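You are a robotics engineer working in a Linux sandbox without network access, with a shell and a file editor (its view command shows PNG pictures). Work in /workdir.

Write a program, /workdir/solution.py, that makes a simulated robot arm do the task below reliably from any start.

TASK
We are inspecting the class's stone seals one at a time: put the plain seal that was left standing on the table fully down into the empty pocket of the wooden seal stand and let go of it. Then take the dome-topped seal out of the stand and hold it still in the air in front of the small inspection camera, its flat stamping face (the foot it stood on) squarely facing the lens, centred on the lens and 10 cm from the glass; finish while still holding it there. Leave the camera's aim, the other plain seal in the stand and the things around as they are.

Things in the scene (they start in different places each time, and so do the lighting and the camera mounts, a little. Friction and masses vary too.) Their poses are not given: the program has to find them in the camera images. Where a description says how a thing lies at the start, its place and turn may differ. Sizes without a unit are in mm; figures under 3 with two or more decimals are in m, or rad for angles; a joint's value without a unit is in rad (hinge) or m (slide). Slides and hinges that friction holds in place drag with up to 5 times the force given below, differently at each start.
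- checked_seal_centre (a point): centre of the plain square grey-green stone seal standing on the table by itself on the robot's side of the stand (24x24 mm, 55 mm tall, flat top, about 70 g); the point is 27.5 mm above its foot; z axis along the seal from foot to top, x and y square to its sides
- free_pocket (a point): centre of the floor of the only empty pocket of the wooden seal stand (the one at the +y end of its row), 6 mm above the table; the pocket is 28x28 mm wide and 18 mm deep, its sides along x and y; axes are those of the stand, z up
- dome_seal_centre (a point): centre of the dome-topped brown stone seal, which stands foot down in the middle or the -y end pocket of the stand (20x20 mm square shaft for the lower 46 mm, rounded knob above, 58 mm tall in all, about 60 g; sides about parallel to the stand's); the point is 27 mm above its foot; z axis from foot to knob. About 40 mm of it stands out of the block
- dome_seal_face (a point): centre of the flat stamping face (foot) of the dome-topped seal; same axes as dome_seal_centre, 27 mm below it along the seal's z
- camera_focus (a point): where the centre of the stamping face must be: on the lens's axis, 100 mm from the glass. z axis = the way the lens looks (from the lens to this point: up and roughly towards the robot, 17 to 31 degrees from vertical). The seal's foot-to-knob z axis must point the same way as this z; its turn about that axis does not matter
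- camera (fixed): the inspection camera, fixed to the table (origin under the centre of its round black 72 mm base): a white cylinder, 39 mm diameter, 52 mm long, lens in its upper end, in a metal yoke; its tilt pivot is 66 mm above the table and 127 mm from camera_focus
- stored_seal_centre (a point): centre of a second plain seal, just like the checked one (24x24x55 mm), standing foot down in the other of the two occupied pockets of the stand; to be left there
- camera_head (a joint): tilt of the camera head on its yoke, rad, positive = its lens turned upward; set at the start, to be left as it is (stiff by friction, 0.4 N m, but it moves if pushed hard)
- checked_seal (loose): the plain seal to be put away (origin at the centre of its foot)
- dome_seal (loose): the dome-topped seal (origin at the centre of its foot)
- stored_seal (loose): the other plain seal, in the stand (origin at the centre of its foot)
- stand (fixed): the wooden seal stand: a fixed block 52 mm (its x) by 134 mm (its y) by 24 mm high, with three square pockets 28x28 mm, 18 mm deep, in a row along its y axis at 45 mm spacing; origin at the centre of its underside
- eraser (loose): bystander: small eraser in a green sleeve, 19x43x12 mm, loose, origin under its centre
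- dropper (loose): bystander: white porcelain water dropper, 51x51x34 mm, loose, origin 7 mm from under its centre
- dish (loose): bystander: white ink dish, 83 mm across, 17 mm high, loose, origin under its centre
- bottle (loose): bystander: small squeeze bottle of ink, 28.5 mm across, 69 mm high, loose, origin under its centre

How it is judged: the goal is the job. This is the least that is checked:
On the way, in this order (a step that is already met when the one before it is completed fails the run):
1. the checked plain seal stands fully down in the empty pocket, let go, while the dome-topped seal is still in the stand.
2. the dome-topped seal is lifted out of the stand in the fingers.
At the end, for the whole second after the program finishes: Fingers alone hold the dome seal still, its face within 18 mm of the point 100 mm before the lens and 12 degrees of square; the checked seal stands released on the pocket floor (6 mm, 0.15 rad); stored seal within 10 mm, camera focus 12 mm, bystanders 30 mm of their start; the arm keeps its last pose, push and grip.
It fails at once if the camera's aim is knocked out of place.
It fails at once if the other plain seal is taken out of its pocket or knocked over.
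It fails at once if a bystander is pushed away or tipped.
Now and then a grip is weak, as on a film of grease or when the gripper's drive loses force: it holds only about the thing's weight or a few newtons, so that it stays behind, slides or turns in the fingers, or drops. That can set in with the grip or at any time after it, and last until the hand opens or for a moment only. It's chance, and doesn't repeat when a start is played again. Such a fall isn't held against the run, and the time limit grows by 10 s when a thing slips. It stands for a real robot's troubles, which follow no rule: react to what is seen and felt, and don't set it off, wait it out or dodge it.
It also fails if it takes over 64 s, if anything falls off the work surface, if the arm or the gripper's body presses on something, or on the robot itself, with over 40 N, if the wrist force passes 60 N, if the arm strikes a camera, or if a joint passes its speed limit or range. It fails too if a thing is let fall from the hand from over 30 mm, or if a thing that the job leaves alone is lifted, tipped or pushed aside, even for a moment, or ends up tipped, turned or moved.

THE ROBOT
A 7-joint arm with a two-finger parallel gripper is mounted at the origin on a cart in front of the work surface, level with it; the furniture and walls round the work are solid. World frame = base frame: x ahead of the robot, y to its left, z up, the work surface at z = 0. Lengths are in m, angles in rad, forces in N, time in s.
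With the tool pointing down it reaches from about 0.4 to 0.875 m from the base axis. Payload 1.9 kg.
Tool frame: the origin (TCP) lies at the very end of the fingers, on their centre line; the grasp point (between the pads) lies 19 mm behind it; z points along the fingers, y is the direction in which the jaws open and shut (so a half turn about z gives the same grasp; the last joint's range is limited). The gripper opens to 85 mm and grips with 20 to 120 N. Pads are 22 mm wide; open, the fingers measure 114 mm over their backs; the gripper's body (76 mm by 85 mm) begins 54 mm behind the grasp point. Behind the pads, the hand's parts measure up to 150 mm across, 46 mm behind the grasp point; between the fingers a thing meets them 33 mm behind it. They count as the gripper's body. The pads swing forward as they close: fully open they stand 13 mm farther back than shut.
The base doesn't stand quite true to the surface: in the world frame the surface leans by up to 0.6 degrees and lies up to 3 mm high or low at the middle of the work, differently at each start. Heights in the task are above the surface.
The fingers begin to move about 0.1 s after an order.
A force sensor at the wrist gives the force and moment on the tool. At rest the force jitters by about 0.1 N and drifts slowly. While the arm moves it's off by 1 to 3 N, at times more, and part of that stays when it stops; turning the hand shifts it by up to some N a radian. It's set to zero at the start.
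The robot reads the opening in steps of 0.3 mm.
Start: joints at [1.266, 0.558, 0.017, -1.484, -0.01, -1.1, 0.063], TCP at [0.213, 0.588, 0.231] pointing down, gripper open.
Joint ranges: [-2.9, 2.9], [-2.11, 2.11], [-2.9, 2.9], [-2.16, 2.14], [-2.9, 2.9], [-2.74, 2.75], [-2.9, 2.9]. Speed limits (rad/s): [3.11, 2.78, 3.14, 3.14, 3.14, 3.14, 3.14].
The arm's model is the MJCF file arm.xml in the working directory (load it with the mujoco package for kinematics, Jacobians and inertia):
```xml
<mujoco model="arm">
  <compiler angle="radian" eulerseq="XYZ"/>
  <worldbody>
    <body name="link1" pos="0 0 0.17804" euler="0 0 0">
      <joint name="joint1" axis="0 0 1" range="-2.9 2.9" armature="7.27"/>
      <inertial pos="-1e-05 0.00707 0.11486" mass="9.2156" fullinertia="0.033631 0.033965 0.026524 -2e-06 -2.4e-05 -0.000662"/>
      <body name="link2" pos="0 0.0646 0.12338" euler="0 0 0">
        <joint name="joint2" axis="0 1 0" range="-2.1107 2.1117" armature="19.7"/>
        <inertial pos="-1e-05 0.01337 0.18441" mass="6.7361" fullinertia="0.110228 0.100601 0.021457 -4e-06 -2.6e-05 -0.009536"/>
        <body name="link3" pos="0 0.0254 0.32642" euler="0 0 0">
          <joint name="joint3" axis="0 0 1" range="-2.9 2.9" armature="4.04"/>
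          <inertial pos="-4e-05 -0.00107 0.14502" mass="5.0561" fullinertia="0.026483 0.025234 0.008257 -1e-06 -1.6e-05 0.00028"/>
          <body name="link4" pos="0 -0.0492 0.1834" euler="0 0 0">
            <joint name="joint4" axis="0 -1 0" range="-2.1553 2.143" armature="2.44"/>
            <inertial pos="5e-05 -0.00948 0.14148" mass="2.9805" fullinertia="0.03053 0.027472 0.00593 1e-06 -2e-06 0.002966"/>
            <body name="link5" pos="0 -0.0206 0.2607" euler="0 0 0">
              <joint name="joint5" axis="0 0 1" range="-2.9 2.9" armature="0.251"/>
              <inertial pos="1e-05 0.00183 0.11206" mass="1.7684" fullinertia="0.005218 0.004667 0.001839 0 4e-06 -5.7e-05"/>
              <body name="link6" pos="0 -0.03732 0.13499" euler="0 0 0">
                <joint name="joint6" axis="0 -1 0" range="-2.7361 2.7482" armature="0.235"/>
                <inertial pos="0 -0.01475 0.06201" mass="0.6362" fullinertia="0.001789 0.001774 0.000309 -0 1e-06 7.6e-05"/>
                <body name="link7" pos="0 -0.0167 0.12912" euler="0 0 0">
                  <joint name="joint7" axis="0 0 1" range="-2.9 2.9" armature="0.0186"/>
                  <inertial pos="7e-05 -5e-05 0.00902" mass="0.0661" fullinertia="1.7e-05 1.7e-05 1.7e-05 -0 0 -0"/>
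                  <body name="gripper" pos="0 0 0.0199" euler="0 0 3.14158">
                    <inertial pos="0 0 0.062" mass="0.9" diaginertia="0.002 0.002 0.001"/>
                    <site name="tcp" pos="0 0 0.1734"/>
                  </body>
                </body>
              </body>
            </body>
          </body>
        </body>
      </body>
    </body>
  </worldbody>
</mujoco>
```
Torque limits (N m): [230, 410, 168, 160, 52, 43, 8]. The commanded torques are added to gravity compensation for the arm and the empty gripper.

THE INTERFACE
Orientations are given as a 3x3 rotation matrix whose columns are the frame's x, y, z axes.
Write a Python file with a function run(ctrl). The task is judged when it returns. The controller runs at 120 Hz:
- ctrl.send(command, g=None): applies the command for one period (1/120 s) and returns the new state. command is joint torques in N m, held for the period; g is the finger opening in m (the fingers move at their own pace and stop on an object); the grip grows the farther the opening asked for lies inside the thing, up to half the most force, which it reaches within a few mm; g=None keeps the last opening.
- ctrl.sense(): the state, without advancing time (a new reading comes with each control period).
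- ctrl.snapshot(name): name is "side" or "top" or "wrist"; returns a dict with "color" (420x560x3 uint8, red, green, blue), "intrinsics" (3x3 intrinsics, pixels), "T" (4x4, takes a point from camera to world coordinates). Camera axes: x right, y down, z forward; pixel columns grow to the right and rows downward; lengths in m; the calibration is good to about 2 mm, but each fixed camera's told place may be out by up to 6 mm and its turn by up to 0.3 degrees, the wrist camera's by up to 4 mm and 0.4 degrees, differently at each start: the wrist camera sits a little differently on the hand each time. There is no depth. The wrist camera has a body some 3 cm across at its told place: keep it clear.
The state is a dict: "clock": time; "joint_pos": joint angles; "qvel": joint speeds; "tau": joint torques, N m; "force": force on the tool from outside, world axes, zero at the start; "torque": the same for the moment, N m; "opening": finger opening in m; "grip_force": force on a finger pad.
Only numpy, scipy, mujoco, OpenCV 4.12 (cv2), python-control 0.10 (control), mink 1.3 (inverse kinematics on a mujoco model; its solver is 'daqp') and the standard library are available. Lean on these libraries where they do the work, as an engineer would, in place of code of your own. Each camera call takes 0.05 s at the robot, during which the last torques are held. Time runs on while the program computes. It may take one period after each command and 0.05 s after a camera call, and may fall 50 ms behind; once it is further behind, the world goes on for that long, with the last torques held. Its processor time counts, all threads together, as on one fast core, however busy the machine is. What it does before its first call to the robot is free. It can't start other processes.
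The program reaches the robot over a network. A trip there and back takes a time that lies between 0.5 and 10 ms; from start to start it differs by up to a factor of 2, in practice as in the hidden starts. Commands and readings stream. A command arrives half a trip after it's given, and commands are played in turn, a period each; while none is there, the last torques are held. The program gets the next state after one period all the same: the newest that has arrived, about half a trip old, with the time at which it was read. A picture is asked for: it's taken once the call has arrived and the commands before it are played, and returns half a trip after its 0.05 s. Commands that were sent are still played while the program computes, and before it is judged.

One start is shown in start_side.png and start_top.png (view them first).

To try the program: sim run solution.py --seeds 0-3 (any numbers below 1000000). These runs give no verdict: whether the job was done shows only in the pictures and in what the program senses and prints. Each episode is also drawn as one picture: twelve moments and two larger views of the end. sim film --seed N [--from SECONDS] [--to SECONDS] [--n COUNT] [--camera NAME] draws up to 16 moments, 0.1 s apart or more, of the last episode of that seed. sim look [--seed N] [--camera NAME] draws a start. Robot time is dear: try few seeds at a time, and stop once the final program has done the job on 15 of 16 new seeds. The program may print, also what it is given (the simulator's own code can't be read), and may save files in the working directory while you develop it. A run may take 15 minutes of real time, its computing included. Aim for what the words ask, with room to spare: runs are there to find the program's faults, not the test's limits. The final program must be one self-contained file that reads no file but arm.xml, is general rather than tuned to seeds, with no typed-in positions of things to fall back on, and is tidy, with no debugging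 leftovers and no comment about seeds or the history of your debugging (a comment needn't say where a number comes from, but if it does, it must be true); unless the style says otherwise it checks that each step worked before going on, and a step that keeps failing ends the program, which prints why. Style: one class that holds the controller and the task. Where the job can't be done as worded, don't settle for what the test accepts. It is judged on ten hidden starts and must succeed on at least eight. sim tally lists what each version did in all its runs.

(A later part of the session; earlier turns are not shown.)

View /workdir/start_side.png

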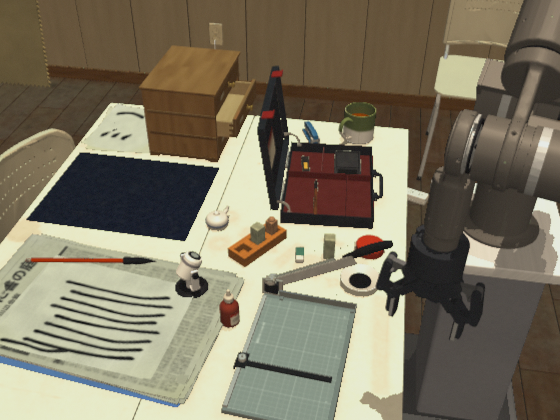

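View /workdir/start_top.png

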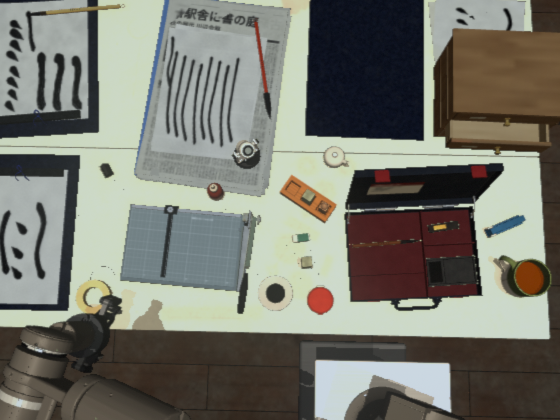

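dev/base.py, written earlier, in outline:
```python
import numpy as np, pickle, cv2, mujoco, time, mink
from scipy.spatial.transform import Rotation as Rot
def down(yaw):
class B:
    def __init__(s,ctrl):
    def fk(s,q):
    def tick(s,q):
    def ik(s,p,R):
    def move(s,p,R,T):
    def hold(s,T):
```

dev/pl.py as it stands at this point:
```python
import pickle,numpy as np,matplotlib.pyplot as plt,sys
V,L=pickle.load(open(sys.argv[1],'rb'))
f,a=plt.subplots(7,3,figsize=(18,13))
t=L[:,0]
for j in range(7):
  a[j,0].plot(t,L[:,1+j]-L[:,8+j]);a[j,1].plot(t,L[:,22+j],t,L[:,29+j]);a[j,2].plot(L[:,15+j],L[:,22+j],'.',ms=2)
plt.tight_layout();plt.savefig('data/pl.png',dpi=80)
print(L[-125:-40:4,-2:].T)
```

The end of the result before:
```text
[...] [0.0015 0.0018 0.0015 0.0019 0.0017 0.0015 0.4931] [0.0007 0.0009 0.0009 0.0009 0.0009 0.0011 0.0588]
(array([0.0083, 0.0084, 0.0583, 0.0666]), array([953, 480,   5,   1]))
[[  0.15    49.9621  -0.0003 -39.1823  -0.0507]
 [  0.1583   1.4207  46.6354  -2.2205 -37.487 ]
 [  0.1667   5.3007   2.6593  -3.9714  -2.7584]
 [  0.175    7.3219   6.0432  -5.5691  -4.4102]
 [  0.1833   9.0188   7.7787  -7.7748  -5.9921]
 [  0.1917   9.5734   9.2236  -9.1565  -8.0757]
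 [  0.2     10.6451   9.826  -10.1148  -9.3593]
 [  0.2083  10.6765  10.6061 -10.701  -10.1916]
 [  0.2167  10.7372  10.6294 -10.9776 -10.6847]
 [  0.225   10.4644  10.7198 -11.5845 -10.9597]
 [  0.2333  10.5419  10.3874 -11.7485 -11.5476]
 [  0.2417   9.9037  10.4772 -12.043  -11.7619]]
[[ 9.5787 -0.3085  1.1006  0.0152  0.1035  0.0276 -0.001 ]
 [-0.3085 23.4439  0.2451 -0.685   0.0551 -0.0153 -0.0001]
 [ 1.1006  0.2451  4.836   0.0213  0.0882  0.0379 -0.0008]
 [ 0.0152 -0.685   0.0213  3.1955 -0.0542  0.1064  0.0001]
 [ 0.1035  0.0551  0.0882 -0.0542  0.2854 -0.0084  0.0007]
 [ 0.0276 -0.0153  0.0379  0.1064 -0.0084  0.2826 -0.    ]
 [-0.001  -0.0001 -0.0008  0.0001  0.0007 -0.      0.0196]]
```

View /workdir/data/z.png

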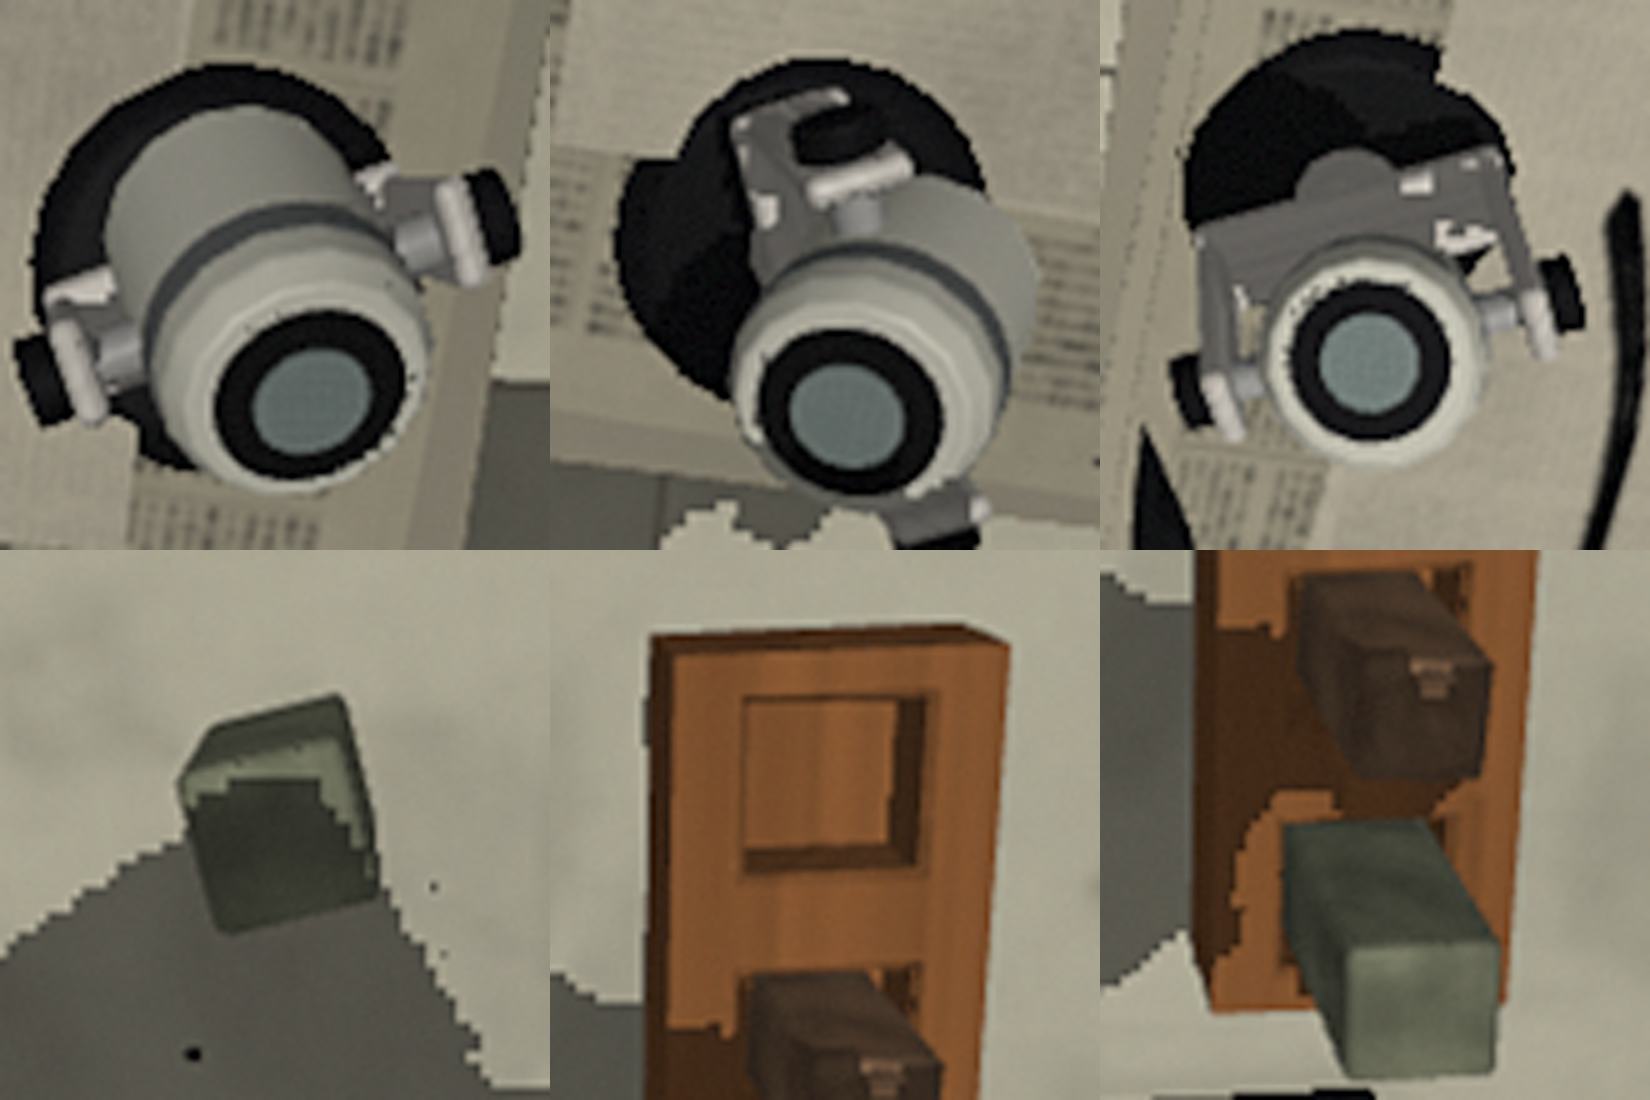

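```bash
cd /workdir; cat > dev/fake.py <<'E'
import numpy as np, mujoco, collections
FC=np.array([13.9,21,10.3,13.7,4.3,2.0,0.57]); FV=np.array([14.7,28.5,13,10.2,1.7,.93,.28])
class Fake:
    def __init__(s,seed=0,trip=0.01,spread=0.3):
        s.r=np.random.default_rng(seed)
        m=s.m=mujoco.MjModel.from_xml_path('arm.xml'); m.opt.gravity[:]=0; m.opt.timestep=1/960; m.opt.integrator=3
        s.fc=FC*s.r.uniform(1-spread,1+spread,7); m.dof_damping[:]=FV*s.r.uniform(.7,1.3,7); m.dof_solimp[:,:2]=0.9999; m.dof_solref[:,0]=0.003; m.dof_frictionloss[:]=s.fc
        s.d=mujoco.MjData(m); s.d.qpos[:]=[1.266,0.558,0.017,-1.484,-0.01,-1.1,0.063]
        s.n=int(round(trip*960)); s.buf=collections.deque([np.zeros(7)]*s.n); s.tau=np.zeros(7); s.act=np.zeros(7)
    def step(s,n):
        for _ in range(n):
            s.buf.append(s.tau); s.act+=(s.buf.popleft()-s.act)*0.3; s.d.qfrc_applied[:]=s.act
            s.m.dof_frictionloss[:]=s.fc*(1+0.3*np.exp(-(s.d.qvel/0.01)**2)); mujoco.mj_step(s.m,s.d)
    def sense(s): return dict(clock=s.d.time,joint_pos=s.d.qpos+s.r.normal(0,1.2e-6,7),qvel=s.d.qvel+s.r.normal(0,1e-3,7),tau=s.act.copy(),force=np.zeros(3),torque=np.zeros(3),opening=.085,grip_force=0)
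    def send(s,t,g=None): s.tau=np.array(t); s.step(8); return s.sense()
    def snapshot(s,n): s.step(48); return {}
E
cat > dev/tune.py <<'E'
import sys; sys.path.insert(0,'dev')
from base import *; from fake import *
class C(B):
    W=20; LAM=12; V0=0.006; RATE=6; DB=np.array([2,2,2,3,5,5,15])*1e-4
    def __init__(s,c):
        super().__init__(c); s.fc=FC*0.9; s.boost=np.zeros(7); s.s0=np.zeros(7)
    def tick(s,q):
        v=(q-s.q)/DT; a=(v-s.v)/DT
        qv=s.st['qvel']
        e=s.q-s.v*DT-s.st['joint_pos']; ev=s.v-qv
        s.d.qpos[:]=s.st['joint_pos']; s.d.qvel[:]=0; mujoco.mj_forward(s.m,s.d); g=s.d.qfrc_bias.copy()
        s.d.qvel[:]=v; mujoco.mj_forward(s.m,s.d); cor=s.d.qfrc_bias-g
        w=s.W
        fb=np.zeros(7); mujoco.mj_mulM(s.m,s.d,fb,w*w*e+1.6*w*ev)
        ff=np.zeros(7); mujoco.mj_mulM(s.m,s.d,ff,a)
        want=v+s.LAM*(e-np.clip(e,-s.DB,s.DB)*0)
        dirn=np.clip(want/(s.LAM*s.DB),-1,1)
        stuck=(np.abs(qv)<0.004)&(np.abs(dirn)>=1)
        s.boost=np.where(stuck,np.minimum(s.boost+s.RATE*DT,0.8),s.boost*0.3)
        mov=(np.abs(v)>0.02)&(qv*v>0)
        s.fc=np.clip(s.fc+mov*np.sign(v)*fb*DT*4,0.4*FC,1.8*FC)
        tau=ff+fb+cor+FV*v+s.fc*(np.where(np.abs(v)>0.002,1,0.8)+s.boost)*dirn
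        s.log.append(np.r_[s.st['clock'],s.q,s.st['joint_pos'],s.st['qvel'],tau,s.st['tau']-g,s.st['force'],s.st['opening'],s.st['grip_force']])
        s.st=s.c.send(tau,s.g); s.q=q; s.v=v
def test(cls,seed,trip):
    b=cls(Fake(seed,trip)); h=np.pi/2; E=[];Vv=[]
    for p,R,T in [([0.42,0.24,0.27],down(h),2.0),([0.43,0.22,0.17],down(h),1),([0.45,0.22,0.2],down(0),1.5),([0.452,0.221,0.2],down(0),.3),([0.452,0.221,0.17],down(0),1.5),([0.62,0.33,0.2],down(0),1.3),([0.62,0.33,0.2],down(h),1.3)]:
        b.move(p,R,T); b.hold(0.25); pp,RR=b.fk(b.st['joint_pos']); E.append(np.linalg.norm(pp-p)*1e3); b.hold(0.3); Vv.append(np.abs(np.array(b.log)[-30:,15:22]).max())
    L=np.array(b.log); tr=[np.linalg.norm(b.fk(l[1:8])[0]-b.fk(l[8:15])[0]) for l in L[620:1050:3]]
    return np.array(E),max(Vv),max(tr)*1e3,b
if __name__=='__main__':
  for kw in [{},dict(RATE=3),dict(RATE=12),dict(W=25),dict(LAM=5),dict(LAM=25)]:
    cls=type('X',(C,),kw); print(kw)
    for seed,trip in [(0,.001),(1,.01),(2,.018)]:
        r=test(cls,seed,trip); print(r[:3])
  pickle.dump((0,np.array(test(C,1,.01)[3].log)),open('data/f.pkl','wb'))
E
python dev/tune.py; python dev/pl.py data/f.pkl >/dev/null
```

View /workdir/data/pl.png

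```text
{}
(array([0.5579, 0.2   , 0.2703, 0.0258, 0.1406, 0.2421, 0.0885]), np.float64(0.07844749110477406), np.float64(0.6641378462031406))
(array([0.2983, 0.1818, 0.1878, 0.3179, 0.1547, 0.1306, 0.076 ]), np.float64(0.03771925683965563), np.float64(0.5457734503243081))
(array([0.2168, 0.1253, 0.1978, 0.202 , 0.5489, 0.2972, 0.5121]), np.float64(0.12021190544622268), np.float64(0.8234764692459027))
{'RATE': 3}
(array([1.1599, 0.5361, 0.1789, 0.2174, 0.5371, 0.5846, 0.1326]), np.float64(0.06887816032070256), np.float64(0.7128458133771783))
(array([0.0816, 0.2492, 0.1477, 0.2408, 0.1693, 0.28  , 0.2347]), np.float64(0.02456418332099337), np.float64(0.7607043276075206))
(array([0.3865, 0.1918, 0.4823, 0.3695, 0.4772, 0.4511, 0.3951]), np.float64(0.07366147960036896), np.float64(0.9502939403026343))
{'RATE': 12}
(array([0.1494, 0.205 , 0.217 , 0.2179, 0.2177, 0.1007, 0.0543]), np.float64(0.09812093439256563), np.float64(0.6406379277447801))
(array([0.1497, 0.1709, 0.4485, 0.232 , 0.2459, 0.166 , 0.3024]), np.float64(0.22297936604128882), np.float64(0.9267210688688846))
(array([0.1756, 0.2927, 0.2771, 0.4357, 0.7379, 0.7787, 0.3814]), np.float64(0.2127121484290504), np.float64(1.0832752104504428))
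{'W': 25}
(array([0.1679, 0.2107, 0.2045, 0.055 , 0.177 , 0.1956, 0.0785]), np.float64(0.06096606654516152), np.float64(0.4773786491733408))
(array([0.3036, 0.1492, 0.2024, 0.2293, 0.2133, 0.1503, 0.0934]), np.float64(0.003439116833982814), np.float64(0.6035818012708791))
(array([0.1505, 0.142 , 0.35  , 0.3028, 0.2455, 0.5234, 0.5678]), np.float64(0.179720008136946), np.float64(0.8712355825307302))
{'LAM': 5}
(array([0.864 , 0.354 , 0.2671, 0.0435, 0.1375, 0.236 , 0.0801]), np.float64(0.0788158872888033), np.float64(0.5915818624351691))
(array([0.0451, 0.178 , 0.0933, 0.1354, 0.0493, 0.1442, 0.0714]), np.float64(0.19312301370424753), np.float64(0.7067006345042787))
(array([0.1214, 0.1488, 0.2471, 0.3697, 0.571 , 0.224 , 0.2447]), np.float64(0.16090852123056307), np.float64(1.0622336483994221))
{'LAM': 25}
(array([0.7435, 0.1827, 0.2388, 0.0398, 0.1447, 0.3208, 0.0712]), np.float64(0.07984791566587993), np.float64(0.4461709960507415))
(array([0.1943, 0.2136, 0.2138, 0.1481, 0.2232, 0.083 , 0.1151]), np.float64(0.057830962843370935), np.float64(0.8791380344564405))
(array([0.3479, 0.5459, 0.4162, 0.425 , 0.5193, 0.2253, 0.2491]), np.float64(0.19733547568679444), np.float64(1.052808525475477))
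```

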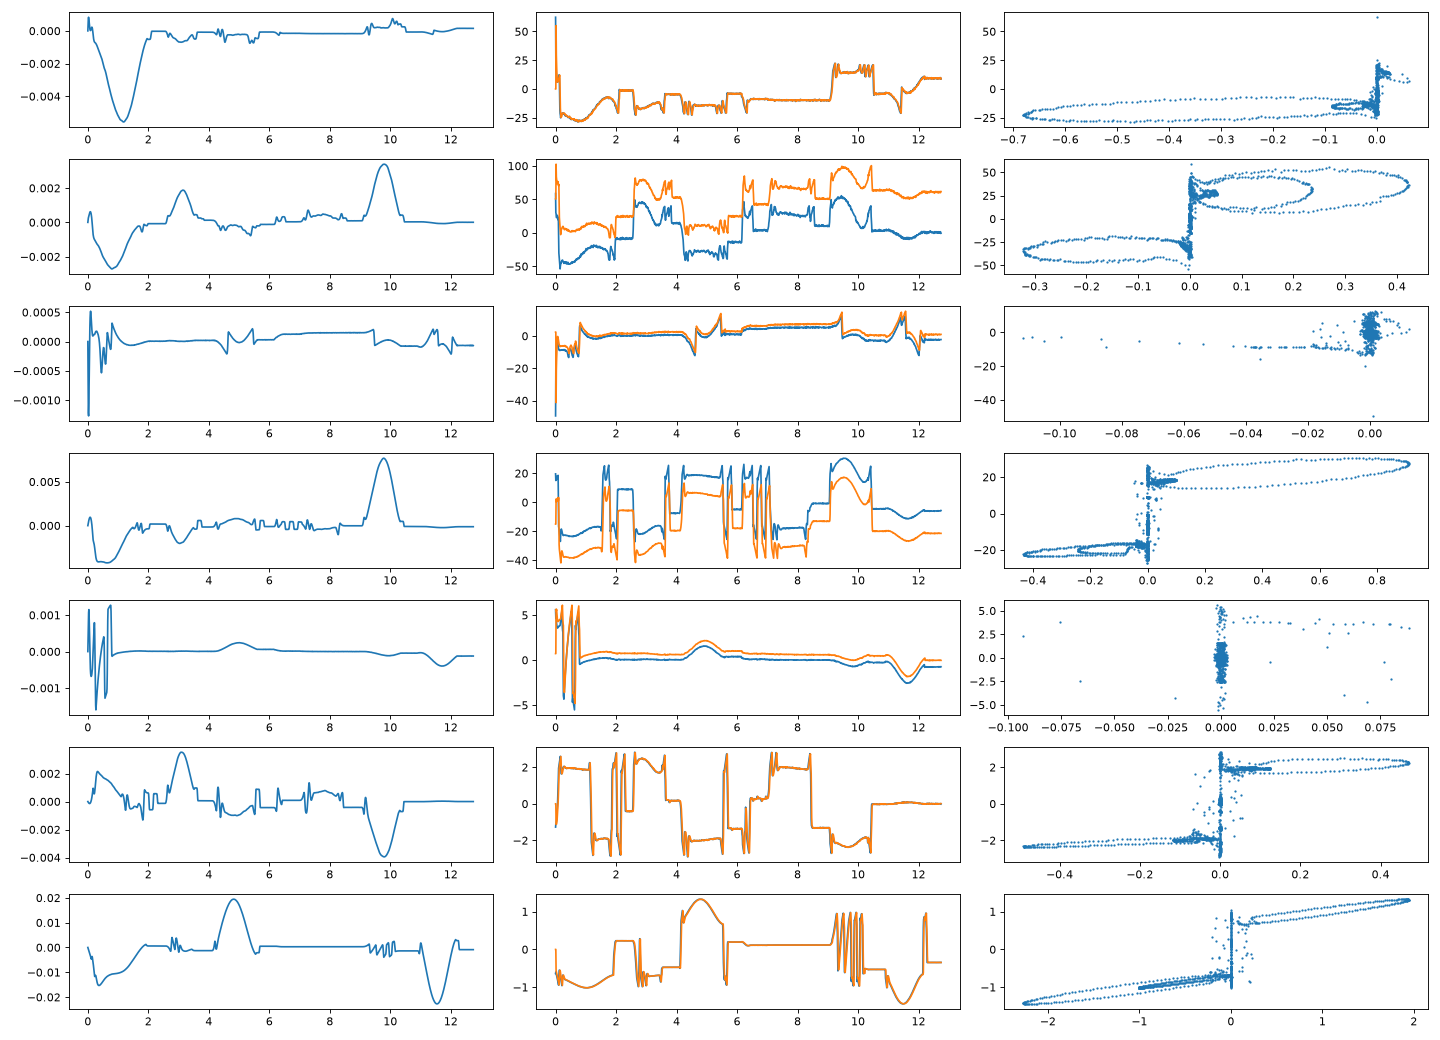

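```bash
cd /workdir; cat > dev/p2.py <<'E'
import sys; sys.path.insert(0,'dev')
from tune import *
import glob
C.W=22
def run(ctrl):
    b=C(ctrl); V=[b.snap('top'),b.snap('side')]
    h=np.pi/2
    for p,R,T in [([0.46,0.23,0.2],down(h),2.0),([0.45,0.22,0.17],down(0),1.3),([0.62,0.33,0.2],down(0),1.1),([0.64,0.30,0.2],down(h),1.3)]:
        b.move(p,R,T); b.hold(0.2); pp,RR=b.fk(b.st['joint_pos']); print(b.st['clock'],(pp-p)*1e3)
        b.st=ctrl.send(np.zeros(7)); V.append(b.snap('wrist'))
    print(b.fc/FC)
    n=len(glob.glob('data/s*.pkl'))
    pickle.dump((V,np.array(b.log)),open(f'data/s{n}.pkl','wb'))
    ims=[v['color'][...,::-1] for v in V]
    cv2.imwrite(f'data/s{n}.png',np.vstack([np.hstack(ims[:3]),np.hstack(ims[3:])]))
E
for s in 1 2 3 4 5 6; do sim run dev/p2.py --seeds $s; done; python - <<'E'
import pickle,cv2,numpy as np
R=[]
for i in range(1,7):
  V,L=pickle.load(open(f'data/s{i}.pkl','rb'))
  R.append(np.hstack([cv2.resize(V[0]['color'][110:320,160:440],None,fx=2,fy=2,interpolation=cv2.INTER_CUBIC),V[2]['color'],V[3]['color'],V[4]['color']])[...,::-1])
cv2.imwrite('data/z.png',np.vstack(R[:3]));cv2.imwrite('data/z2.png',np.vstack(R[3:]))
E
```

View /workdir/data/z.png

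View /workdir/data/z2.png

```text
seed 1: ran (8.2 s, 0.06 s of it while the program computed)
  peaks (forces smoothed over 0.04 s; joint_speed as a share of its limit): {'wrist_N': 0.94, 'joint_speed': 0.73}
  printed:
    2.3 [-0.1647  0.0201  0.018 ]
    3.8667 [ 0.0101 -0.0274  0.0778]
    5.225 [-0.0079 -0.0372 -0.0175]
    6.7833 [-0.0792  0.2201 -0.0067]
    [0.9925 1.0413 0.9737 1.0099 0.946  0.9947 0.9807]
seed 1 drawn, picture: /workdir/pics/film_3_1.png
1 run
seed 2: ran (8.22 s, 0.07 s of it while the program computed)
  peaks (forces smoothed over 0.04 s; joint_speed as a share of its limit): {'wrist_N': 0.94, 'joint_speed': 0.73}
  printed:
    2.3 [-0.1588  0.0145  0.0348]
    3.8667 [ 0.0198 -0.0032  0.0832]
    5.225 [-0.009  -0.0533  0.007 ]
    6.7833 [-0.0534  0.2079  0.0082]
    [0.993  1.0412 0.9736 1.0096 0.9458 0.9957 0.9808]
seed 2 drawn, picture: /workdir/pics/film_4_2.png
1 run
seed 3: ran (8.23 s, 0.09 s of it while the program computed)
  peaks (forces smoothed over 0.04 s; joint_speed as a share of its limit): {'wrist_N': 0.93, 'joint_speed': 0.73}
  printed:
    2.3 [-0.1503 -0.0276  0.0047]
    3.8583 [0.0086 0.0052 0.0821]
    5.225 [-0.0112 -0.0668 -0.0189]
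    6.7833 [-0.0228  0.1301  0.0127]
    [0.9965 1.0411 0.9721 1.0096 0.9459 0.9958 0.9808]
seed 3 drawn, picture: /workdir/pics/film_5_3.png
1 run
seed 4: ran (8.21 s, 0.07 s of it while the program computed)
  peaks (forces smoothed over 0.04 s; joint_speed as a share of its limit): {'wrist_N': 0.94, 'joint_speed': 0.73}
  printed:
    2.3 [-0.1577 -0.0098  0.0127]
    3.8583 [ 0.0174 -0.009   0.0895]
    5.225 [ 0.0086 -0.0677  0.0023]
    6.7833 [-0.0502  0.1387  0.0033]
    [0.9936 1.0415 0.9743 1.0097 0.9459 0.9954 0.9808]
seed 4 drawn, picture: /workdir/pics/film_6_4.png
1 run
seed 5: ran (8.25 s, 0.11 s of it while the program computed)
  peaks (forces smoothed over 0.04 s; joint_speed as a share of its limit): {'wrist_N': 0.93, 'joint_speed': 0.73}
  printed:
    2.3 [-0.1397 -0.0221  0.0196]
    3.8583 [ 0.0272 -0.0185  0.0966]
    5.225 [ 0.0301 -0.0558  0.0102]
    6.7833 [-0.0726  0.1774  0.0047]
    [0.994  1.0417 0.9735 1.0092 0.946  0.996  0.9808]
seed 5 drawn, picture: /workdir/pics/film_7_5.png
1 run
seed 6: ran (8.2 s, 0.06 s of it while the program computed)
  peaks (forces smoothed over 0.04 s; joint_speed as a share of its limit): {'wrist_N': 0.95, 'joint_speed': 0.73}
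  printed:
    2.3 [-0.1457 -0.0395  0.0142]
    3.8667 [ 0.0517 -0.0407  0.1022]
    5.225 [ 0.0341 -0.0813  0.0131]
    6.7833 [-0.0227  0.1588  0.0158]
    [0.9935 1.0393 0.9737 1.01   0.946  0.9952 0.9807]
seed 6 drawn, picture: /workdir/pics/film_8_6.png
1 run
```

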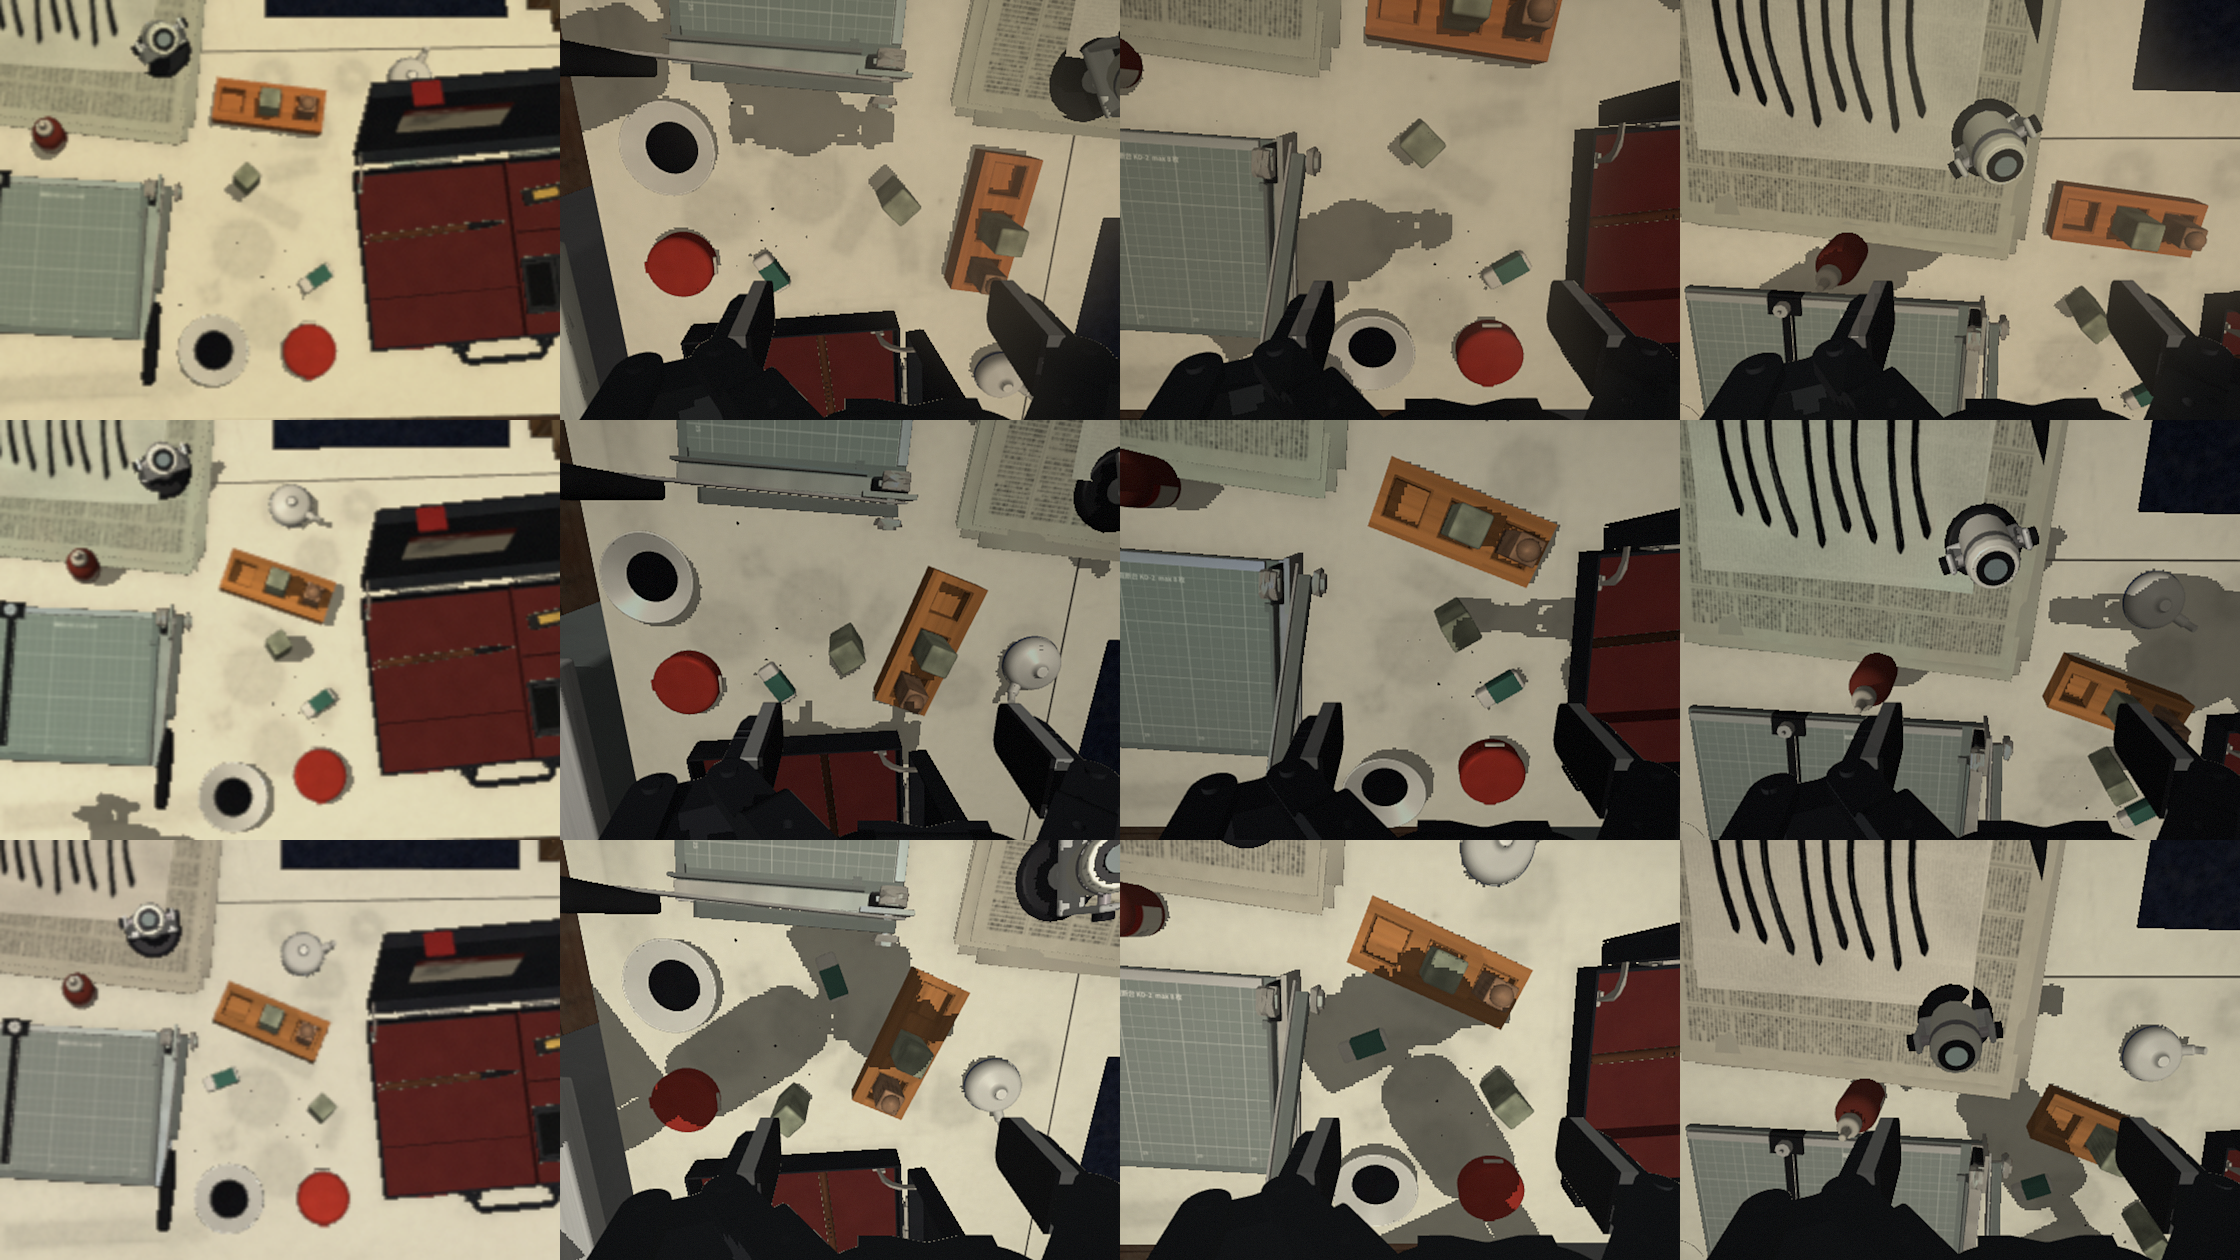

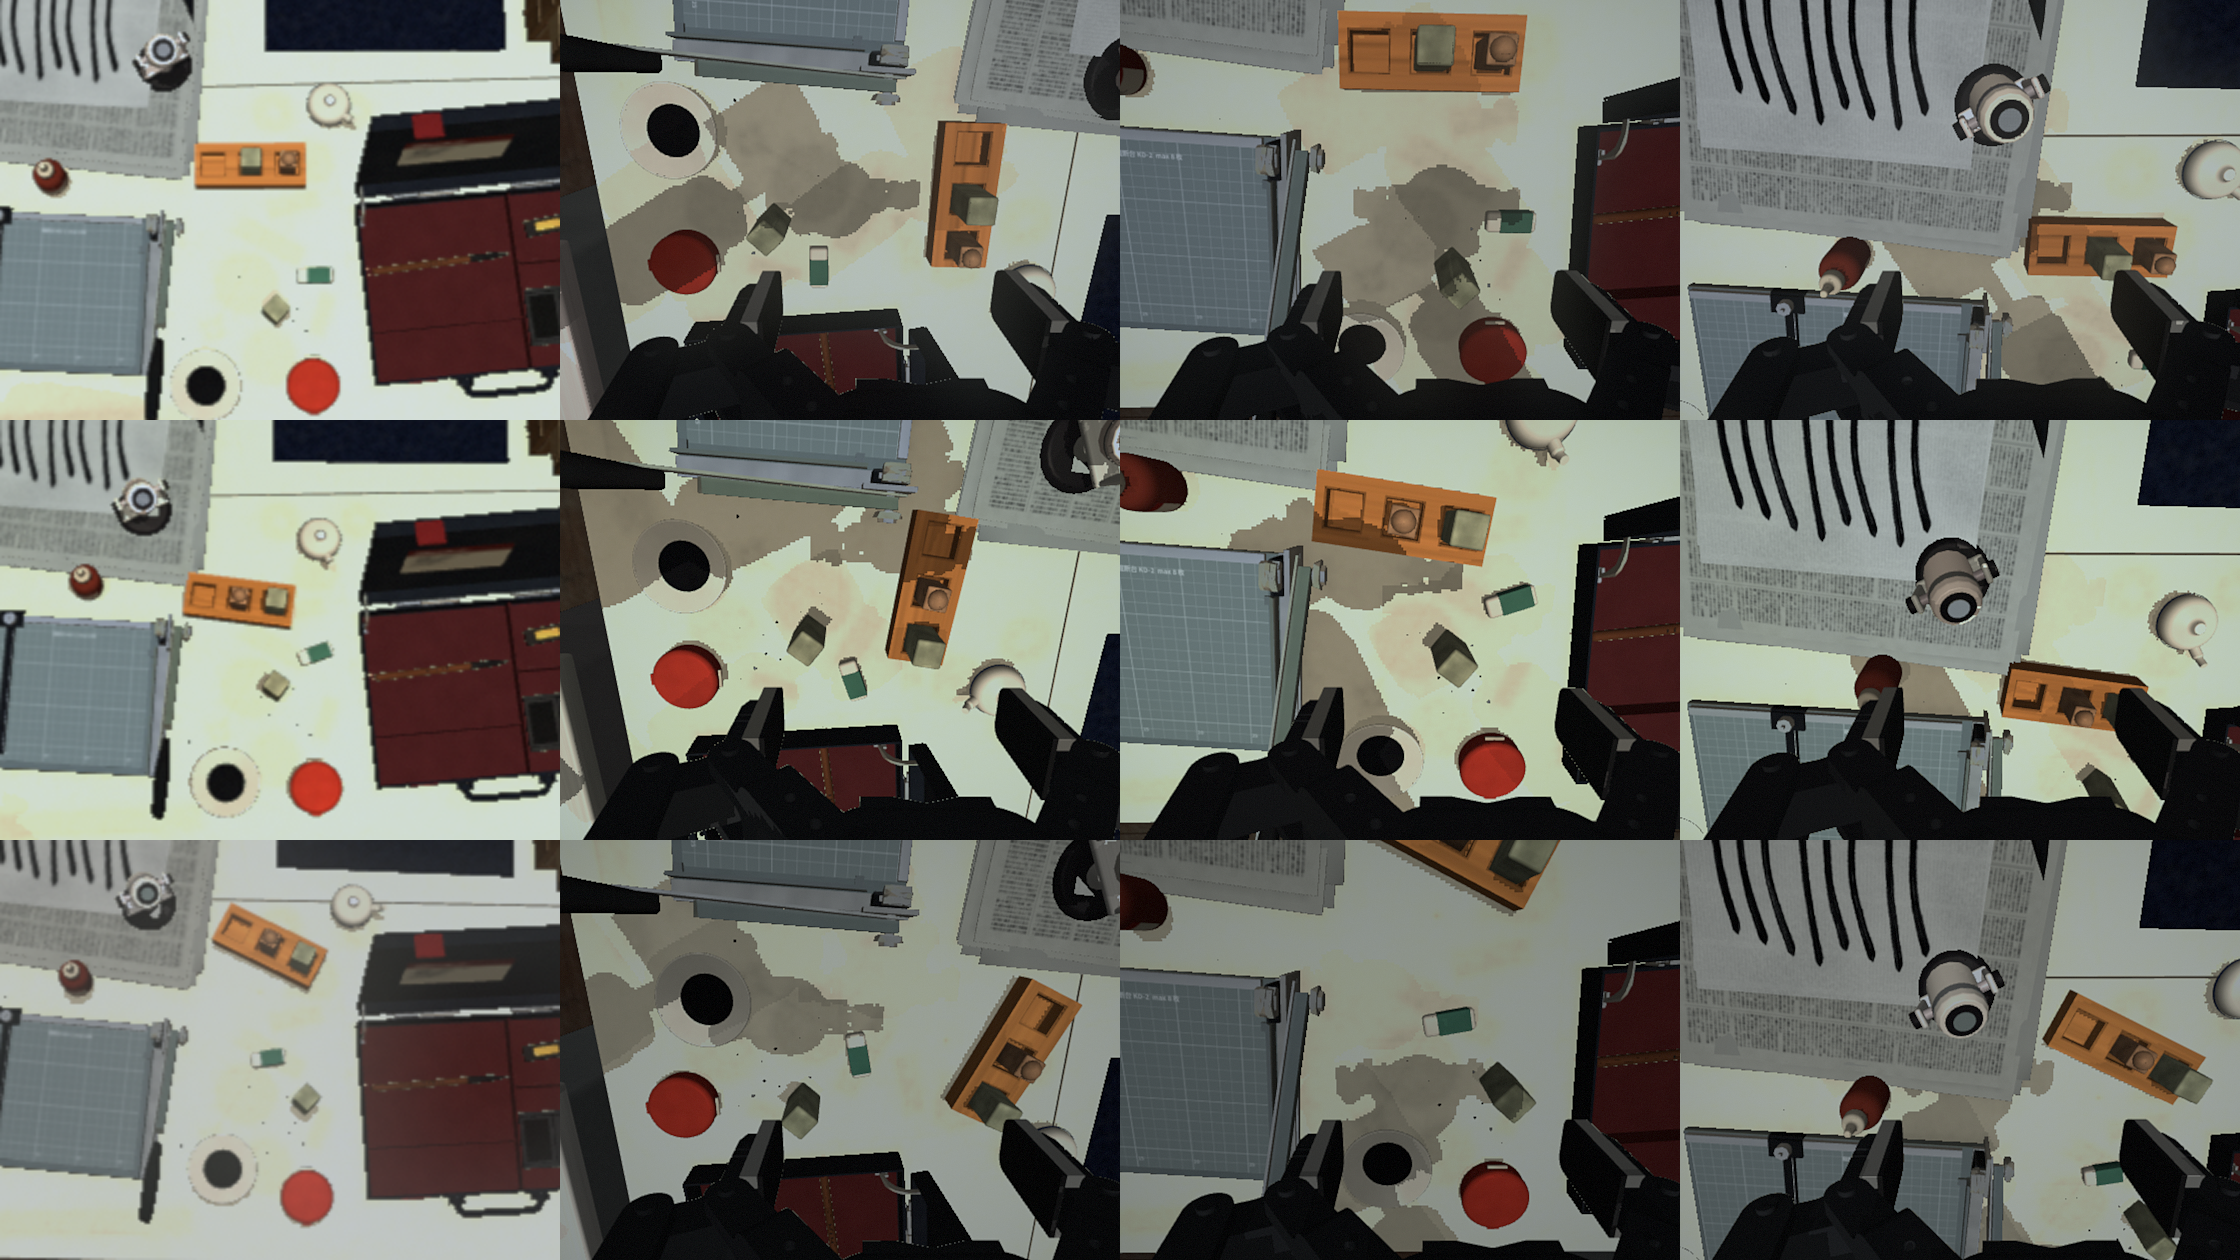

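```bash
cd /workdir; python - <<'E'
import pickle,cv2,numpy as np
R=[]
def ch(im):
  L=np.log(cv2.GaussianBlur(im.astype(np.float32),(0,0),0.8)+4)
  a=L[...,0]-L[...,1];b=(L[...,0]+L[...,1])/2-L[...,2]
  a-=np.median(a);b-=np.median(b)
  return [cv2.applyColorMap(np.clip(128+x*500,0,255).astype(np.uint8),cv2.COLORMAP_TURBO) for x in (a,b)]
for i in range(0,7):
  V,L=pickle.load(open(f'data/s{i}.pkl','rb'))
  w=V[4 if i==0 else 2]['color'][90:330,150:500]
  t=cv2.resize(V[0]['color'][150:270,230:350],None,fx=2,fy=2)
  R.append(np.hstack([t[...,::-1],*ch(t),w[...,::-1],*ch(w)]))
cv2.imwrite('data/z.png',np.vstack(R))
import sys;sys.path.insert(0,'dev')
import mujoco
m=mujoco.MjModel.from_xml_path('arm.xml'); d=mujoco.MjData(m)
np.set_printoptions(precision=4,suppress=True)
for i in (1,2,4):
  V,L=pickle.load(open(f'data/s{i}.pkl','rb'))
  for v in V[2:4]:
    d.qpos[:]=v['q'];mujoco.mj_kinematics(m,d);H=np.eye(4); H[:3,:3]=d.site_xmat[0].reshape(3,3); H[:3,3]=d.site_xpos[0]
    print((np.linalg.inv(H)@v['T'])[:3].ravel(),v['intrinsics'][:2].ravel(),np.abs(v['q']-v['q0']).max())
E
```

View /workdir/data/z.png

```text
[ 0.0007 -0.9546 -0.2978  0.0753  1.      0.0009 -0.0007 -0.0187  0.0009
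 -0.2978  0.9546 -0.1429] [368.6079   0.     278.8855   0.     368.6079 209.9432] 1.7103289883843684e-06
[ 0.0007 -0.9546 -0.2978  0.0753  1.      0.0009 -0.0007 -0.0187  0.0009
 -0.2978  0.9546 -0.1429] [368.6079   0.     278.8855   0.     368.6079 209.9432] 3.531876806547483e-06
[ 0.0007 -0.9546 -0.2978  0.0753  1.      0.0009 -0.0007 -0.0187  0.0009
 -0.2978  0.9546 -0.1429] [368.6079   0.     278.8855   0.     368.6079 209.9432] 2.8798301630050815e-06
[ 0.0007 -0.9546 -0.2978  0.0753  1.      0.0009 -0.0007 -0.0187  0.0009
 -0.2978  0.9546 -0.1429] [368.6079   0.     278.8855   0.     368.6079 209.9432] 2.431624449295953e-06
[ 0.0007 -0.9546 -0.2978  0.0753  1.      0.0009 -0.0007 -0.0187  0.0009
 -0.2978  0.9546 -0.1429] [368.6079   0.     278.8855   0.     368.6079 209.9432] 2.336633696975454e-06
[ 0.0007 -0.9546 -0.2978  0.0753  1.      0.0009 -0.0007 -0.0187  0.0009
 -0.2978  0.9546 -0.1429] [368.6079   0.     278.8855   0.     368.6079 209.9432] 3.05380304865821e-06
```

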